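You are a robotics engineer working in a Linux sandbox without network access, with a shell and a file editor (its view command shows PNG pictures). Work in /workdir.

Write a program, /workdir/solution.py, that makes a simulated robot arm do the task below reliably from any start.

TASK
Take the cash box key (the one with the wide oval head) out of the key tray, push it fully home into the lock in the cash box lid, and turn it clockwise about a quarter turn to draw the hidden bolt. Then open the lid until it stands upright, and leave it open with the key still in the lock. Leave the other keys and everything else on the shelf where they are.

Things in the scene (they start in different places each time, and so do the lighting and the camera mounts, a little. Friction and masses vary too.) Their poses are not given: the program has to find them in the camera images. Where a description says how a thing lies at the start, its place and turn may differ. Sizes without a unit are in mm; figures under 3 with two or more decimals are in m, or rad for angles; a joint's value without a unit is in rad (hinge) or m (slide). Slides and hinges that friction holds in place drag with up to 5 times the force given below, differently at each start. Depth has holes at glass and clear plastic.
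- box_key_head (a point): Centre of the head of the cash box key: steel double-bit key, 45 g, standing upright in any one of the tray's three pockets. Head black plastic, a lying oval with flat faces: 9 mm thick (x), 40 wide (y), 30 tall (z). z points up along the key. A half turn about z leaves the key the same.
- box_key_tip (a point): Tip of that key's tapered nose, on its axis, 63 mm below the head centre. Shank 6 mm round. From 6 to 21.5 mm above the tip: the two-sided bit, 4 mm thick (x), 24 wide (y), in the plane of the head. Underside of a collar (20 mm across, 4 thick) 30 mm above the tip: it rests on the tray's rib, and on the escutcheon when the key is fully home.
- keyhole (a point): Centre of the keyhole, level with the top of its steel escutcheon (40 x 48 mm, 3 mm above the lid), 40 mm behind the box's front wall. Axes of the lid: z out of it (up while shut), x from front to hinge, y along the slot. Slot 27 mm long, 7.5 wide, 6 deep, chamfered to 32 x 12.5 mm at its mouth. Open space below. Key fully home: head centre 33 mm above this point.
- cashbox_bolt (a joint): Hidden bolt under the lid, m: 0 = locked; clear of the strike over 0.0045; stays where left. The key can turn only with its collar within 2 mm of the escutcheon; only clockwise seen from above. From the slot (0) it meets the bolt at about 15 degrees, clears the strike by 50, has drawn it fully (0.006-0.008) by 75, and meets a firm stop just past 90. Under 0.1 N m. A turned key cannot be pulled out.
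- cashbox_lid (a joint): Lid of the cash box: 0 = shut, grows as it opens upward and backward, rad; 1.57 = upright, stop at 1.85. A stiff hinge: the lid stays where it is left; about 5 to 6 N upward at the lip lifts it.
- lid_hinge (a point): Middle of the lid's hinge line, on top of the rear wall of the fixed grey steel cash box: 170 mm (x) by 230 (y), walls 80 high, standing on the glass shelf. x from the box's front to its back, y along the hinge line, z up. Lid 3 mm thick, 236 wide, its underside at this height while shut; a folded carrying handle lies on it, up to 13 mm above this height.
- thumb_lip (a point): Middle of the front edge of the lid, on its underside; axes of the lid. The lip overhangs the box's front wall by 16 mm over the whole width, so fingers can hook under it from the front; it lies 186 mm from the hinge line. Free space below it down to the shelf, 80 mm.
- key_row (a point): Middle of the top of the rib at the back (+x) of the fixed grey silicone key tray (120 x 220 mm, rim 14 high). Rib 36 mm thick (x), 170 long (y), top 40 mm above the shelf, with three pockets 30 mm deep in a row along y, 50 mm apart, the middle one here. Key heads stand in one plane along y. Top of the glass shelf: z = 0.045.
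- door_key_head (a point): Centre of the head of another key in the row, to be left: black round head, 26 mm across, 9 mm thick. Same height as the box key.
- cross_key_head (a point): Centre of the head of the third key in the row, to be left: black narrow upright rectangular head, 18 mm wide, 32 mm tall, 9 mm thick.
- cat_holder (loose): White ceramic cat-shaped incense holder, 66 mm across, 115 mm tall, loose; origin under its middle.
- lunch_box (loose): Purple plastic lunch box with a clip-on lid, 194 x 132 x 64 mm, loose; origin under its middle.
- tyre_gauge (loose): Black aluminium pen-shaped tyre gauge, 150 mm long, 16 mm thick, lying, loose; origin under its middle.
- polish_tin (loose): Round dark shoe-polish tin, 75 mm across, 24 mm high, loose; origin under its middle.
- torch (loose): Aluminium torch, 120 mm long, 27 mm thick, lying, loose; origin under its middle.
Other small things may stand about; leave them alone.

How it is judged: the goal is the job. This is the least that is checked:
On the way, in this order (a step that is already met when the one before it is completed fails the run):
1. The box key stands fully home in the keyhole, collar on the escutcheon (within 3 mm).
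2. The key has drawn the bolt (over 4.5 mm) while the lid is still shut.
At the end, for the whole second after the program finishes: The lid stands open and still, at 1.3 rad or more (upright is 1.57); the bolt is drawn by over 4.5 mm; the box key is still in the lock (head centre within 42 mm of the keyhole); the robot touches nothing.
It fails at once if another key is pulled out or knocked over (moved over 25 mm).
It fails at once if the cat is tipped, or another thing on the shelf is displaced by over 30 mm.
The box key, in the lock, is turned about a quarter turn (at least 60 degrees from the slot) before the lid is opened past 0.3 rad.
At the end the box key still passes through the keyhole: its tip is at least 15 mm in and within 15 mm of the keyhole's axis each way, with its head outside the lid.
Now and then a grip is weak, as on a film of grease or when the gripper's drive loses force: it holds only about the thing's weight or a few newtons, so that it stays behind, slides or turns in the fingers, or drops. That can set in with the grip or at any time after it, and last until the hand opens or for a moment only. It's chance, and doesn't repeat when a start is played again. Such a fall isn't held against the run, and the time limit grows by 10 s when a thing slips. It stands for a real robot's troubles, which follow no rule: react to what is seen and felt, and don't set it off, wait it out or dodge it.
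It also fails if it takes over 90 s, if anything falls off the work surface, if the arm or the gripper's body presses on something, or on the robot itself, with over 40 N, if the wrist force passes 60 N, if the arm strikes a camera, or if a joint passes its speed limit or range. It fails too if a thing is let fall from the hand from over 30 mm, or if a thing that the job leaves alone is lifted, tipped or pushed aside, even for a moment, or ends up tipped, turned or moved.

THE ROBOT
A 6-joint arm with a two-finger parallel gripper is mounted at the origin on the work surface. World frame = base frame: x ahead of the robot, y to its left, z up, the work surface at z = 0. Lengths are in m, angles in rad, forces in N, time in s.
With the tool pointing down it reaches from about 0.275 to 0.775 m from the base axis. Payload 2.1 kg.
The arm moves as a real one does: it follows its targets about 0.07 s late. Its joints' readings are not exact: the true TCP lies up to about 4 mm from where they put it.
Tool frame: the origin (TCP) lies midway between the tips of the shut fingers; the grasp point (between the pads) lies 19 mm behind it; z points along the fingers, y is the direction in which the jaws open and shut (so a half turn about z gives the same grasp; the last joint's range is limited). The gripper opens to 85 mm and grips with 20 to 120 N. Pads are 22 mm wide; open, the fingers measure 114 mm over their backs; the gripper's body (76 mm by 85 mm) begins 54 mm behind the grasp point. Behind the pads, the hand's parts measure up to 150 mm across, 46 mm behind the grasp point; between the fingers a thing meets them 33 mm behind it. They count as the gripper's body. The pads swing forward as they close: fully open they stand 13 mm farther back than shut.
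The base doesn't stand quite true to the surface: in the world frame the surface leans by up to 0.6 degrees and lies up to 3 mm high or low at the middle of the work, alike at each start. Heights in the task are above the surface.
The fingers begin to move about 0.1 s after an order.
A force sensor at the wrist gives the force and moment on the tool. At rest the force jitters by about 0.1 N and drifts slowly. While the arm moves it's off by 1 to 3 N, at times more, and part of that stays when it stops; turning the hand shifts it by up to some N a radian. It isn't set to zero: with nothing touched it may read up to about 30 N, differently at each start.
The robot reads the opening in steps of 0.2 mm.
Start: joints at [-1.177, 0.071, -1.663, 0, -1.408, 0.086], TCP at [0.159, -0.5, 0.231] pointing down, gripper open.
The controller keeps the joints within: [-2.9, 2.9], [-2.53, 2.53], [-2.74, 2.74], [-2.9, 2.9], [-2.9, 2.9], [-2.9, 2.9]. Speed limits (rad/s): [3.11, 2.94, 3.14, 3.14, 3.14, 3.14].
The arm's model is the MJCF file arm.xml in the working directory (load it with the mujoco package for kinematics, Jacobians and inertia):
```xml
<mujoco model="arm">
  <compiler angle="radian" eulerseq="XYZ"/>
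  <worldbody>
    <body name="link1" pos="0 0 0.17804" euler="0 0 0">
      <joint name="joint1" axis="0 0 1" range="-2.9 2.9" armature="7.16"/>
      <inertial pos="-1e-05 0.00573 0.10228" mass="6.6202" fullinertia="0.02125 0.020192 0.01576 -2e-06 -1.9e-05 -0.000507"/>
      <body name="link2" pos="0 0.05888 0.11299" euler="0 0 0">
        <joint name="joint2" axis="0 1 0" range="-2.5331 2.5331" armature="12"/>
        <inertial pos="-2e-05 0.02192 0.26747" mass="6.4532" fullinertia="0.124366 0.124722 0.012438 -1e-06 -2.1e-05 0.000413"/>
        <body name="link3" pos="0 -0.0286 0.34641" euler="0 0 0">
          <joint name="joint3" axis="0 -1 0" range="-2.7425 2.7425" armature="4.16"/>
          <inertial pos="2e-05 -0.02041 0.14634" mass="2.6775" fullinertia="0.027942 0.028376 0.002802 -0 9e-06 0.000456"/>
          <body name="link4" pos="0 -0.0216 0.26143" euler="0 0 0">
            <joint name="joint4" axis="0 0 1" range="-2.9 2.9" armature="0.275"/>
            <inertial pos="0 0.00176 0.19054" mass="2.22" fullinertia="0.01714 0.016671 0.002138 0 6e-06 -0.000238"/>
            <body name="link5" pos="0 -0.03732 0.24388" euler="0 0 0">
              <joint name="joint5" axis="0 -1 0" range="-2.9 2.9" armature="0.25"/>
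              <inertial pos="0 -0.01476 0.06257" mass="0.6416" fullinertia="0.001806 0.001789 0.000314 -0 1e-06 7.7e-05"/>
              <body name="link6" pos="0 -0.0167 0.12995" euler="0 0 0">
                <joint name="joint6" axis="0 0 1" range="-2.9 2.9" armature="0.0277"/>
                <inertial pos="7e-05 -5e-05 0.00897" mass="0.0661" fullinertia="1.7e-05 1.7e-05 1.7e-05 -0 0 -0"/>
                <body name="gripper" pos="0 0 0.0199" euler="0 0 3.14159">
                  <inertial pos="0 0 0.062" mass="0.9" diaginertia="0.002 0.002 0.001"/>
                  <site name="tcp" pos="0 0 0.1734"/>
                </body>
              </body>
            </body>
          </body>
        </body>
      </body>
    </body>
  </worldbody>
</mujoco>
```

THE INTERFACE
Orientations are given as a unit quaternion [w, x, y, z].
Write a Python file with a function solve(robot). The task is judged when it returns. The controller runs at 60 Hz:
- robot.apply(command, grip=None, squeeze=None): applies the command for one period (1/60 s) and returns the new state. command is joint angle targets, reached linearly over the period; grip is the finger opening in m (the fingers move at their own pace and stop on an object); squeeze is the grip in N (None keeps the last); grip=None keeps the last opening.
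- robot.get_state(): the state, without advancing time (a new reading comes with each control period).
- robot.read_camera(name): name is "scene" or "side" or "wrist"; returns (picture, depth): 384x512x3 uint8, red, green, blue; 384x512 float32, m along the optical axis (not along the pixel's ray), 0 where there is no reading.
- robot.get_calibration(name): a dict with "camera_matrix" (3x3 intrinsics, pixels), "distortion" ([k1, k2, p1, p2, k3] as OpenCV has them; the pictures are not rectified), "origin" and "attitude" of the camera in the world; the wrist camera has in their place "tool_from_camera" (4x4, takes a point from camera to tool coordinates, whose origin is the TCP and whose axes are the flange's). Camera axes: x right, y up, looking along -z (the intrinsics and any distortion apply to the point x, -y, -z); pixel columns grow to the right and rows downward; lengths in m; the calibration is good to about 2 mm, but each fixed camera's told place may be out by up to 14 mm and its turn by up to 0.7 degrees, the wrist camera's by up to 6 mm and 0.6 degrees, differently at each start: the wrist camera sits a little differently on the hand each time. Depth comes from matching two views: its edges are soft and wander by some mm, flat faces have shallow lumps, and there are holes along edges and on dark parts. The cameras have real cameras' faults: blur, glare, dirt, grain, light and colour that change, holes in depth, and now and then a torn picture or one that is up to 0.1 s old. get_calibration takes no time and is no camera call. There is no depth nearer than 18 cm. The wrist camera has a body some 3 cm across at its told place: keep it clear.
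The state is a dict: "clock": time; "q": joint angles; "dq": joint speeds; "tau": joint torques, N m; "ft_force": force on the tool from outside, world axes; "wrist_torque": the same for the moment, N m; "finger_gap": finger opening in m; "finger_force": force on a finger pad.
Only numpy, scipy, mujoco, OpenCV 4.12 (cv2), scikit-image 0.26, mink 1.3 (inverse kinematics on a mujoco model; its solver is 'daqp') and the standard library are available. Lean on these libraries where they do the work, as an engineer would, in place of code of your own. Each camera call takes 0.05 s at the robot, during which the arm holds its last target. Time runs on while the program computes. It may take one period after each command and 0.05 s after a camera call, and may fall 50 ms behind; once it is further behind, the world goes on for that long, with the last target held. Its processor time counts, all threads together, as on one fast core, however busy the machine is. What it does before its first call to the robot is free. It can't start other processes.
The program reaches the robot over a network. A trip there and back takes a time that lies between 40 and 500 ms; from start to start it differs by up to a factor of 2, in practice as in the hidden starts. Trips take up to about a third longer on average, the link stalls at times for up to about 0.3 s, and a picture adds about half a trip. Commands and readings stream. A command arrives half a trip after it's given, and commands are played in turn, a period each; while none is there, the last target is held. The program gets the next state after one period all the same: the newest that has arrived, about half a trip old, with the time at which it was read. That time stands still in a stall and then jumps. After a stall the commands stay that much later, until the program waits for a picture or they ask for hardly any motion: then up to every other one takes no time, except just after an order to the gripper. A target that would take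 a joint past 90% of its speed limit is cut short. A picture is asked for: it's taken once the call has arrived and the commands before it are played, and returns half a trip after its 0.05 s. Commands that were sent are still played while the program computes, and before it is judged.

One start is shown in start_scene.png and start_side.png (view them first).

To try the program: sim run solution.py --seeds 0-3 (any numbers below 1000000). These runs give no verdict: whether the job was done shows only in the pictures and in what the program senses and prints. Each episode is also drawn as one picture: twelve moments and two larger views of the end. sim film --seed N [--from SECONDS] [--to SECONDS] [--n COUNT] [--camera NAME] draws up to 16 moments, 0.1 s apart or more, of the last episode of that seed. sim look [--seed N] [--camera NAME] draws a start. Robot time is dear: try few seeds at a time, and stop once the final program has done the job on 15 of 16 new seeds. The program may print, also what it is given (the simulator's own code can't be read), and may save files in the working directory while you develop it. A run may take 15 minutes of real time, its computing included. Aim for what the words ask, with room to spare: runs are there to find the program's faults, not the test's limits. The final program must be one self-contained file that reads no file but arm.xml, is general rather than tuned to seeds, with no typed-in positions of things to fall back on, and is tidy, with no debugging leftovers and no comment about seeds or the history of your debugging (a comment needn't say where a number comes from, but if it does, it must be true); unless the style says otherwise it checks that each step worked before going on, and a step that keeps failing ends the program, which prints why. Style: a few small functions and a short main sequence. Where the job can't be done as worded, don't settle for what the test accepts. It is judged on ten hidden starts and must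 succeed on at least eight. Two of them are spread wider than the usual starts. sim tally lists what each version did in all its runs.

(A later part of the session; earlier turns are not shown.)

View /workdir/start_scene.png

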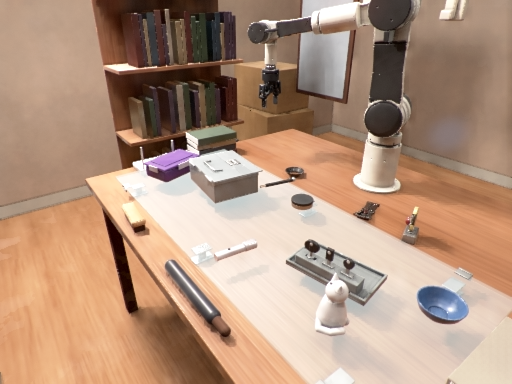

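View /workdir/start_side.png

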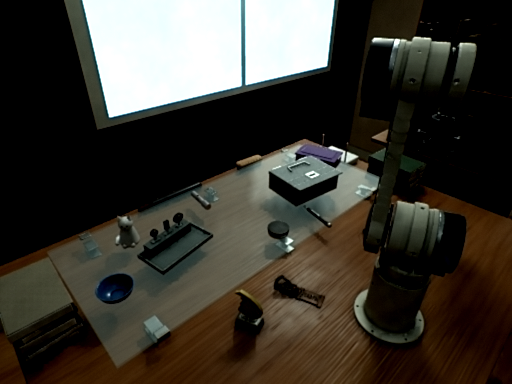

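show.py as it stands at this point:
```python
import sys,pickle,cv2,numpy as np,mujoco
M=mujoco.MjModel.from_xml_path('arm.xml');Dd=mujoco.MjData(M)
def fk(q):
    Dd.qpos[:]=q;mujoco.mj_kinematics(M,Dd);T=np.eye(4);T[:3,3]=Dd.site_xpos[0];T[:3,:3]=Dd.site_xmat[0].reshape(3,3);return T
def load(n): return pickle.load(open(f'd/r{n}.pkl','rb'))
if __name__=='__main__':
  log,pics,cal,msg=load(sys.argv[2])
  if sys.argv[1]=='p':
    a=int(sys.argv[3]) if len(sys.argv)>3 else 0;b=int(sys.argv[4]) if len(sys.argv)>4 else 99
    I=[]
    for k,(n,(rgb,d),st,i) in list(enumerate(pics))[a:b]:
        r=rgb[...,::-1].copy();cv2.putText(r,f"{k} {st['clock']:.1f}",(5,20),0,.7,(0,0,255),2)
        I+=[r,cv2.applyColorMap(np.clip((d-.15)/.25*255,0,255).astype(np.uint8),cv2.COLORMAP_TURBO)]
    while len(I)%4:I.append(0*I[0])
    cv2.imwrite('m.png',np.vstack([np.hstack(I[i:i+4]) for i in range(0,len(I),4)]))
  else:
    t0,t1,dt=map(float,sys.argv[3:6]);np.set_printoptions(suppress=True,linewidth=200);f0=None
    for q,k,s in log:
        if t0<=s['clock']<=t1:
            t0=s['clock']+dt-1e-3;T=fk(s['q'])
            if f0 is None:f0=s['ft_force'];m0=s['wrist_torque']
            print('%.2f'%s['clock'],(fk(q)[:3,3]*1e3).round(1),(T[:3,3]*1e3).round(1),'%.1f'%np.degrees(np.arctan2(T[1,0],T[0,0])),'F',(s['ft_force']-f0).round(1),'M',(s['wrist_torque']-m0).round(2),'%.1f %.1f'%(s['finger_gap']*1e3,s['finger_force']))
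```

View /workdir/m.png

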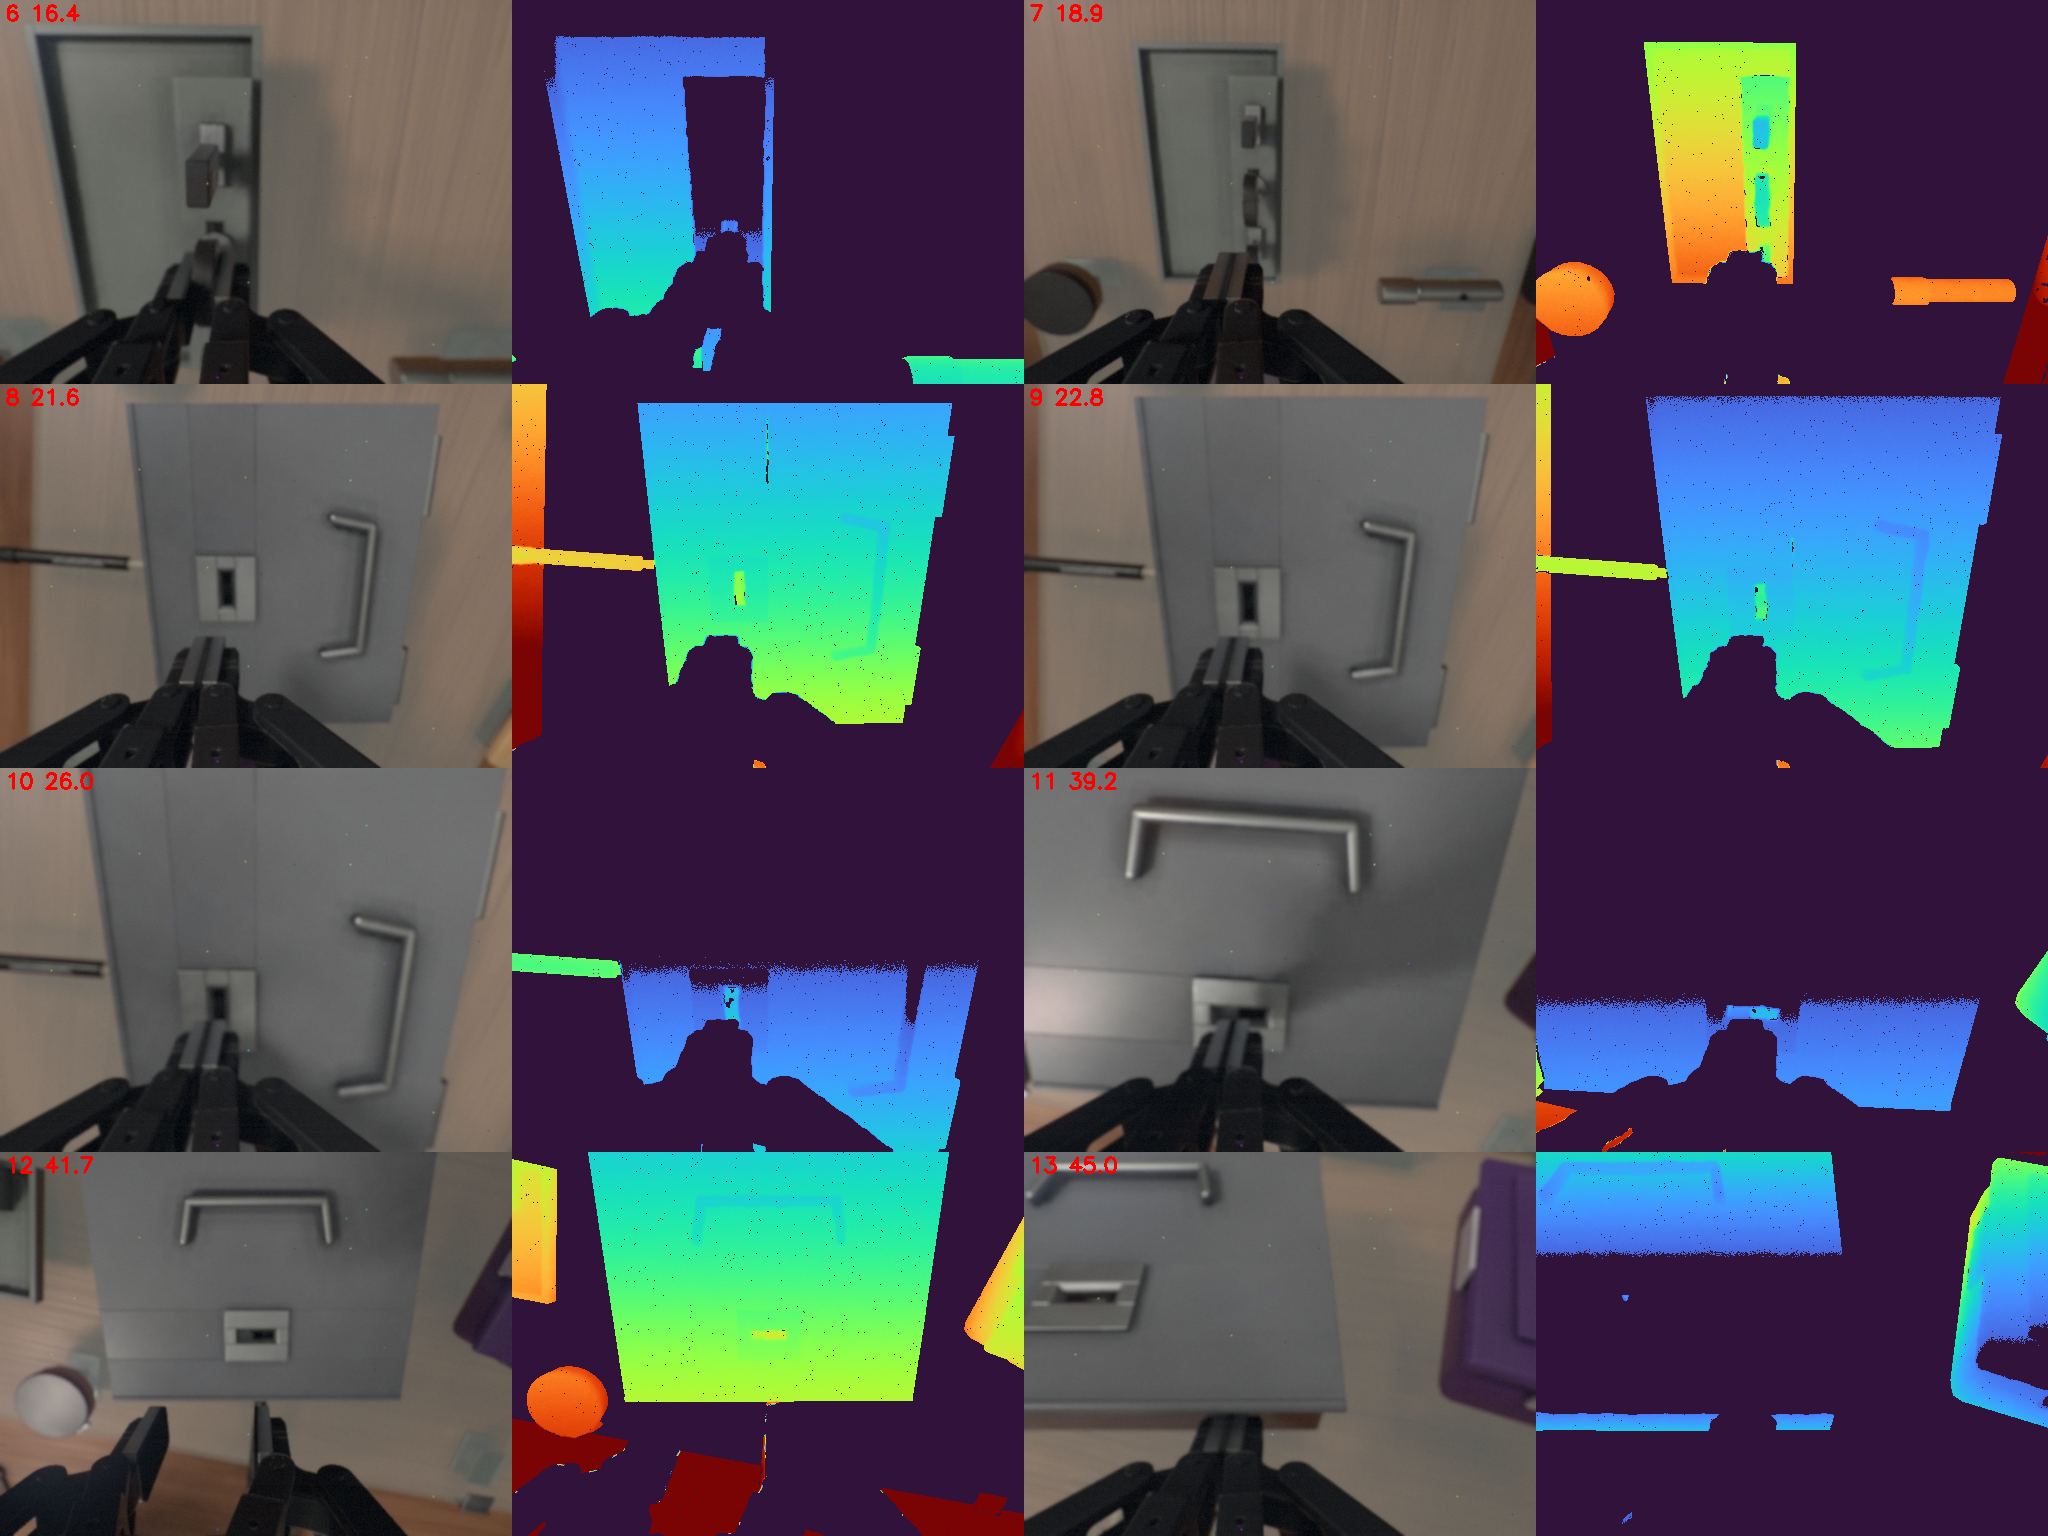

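```bash
cd /workdir; python show.py p 256260683 6; python - <<'E'
from show import *
log,pics,cal,msg=load('256260683')
R=[]
for k in (6,7,8,9,10):
    rgb,d=pics[k][1];s=np.s_[170:330,150:280]
    R.append(np.vstack([cv2.resize(x,None,fx=3,fy=3,interpolation=cv2.INTER_NEAREST) for x in((255*(rgb[s][...,::-1]/255)**.6).astype(np.uint8),cv2.applyColorMap(np.clip((d[s]-.15)/.2*255,0,255).astype(np.uint8),cv2.COLORMAP_TURBO))]))
cv2.imwrite('m1.png',np.hstack(R))
E
```

View /workdir/m.png

View /workdir/m1.png

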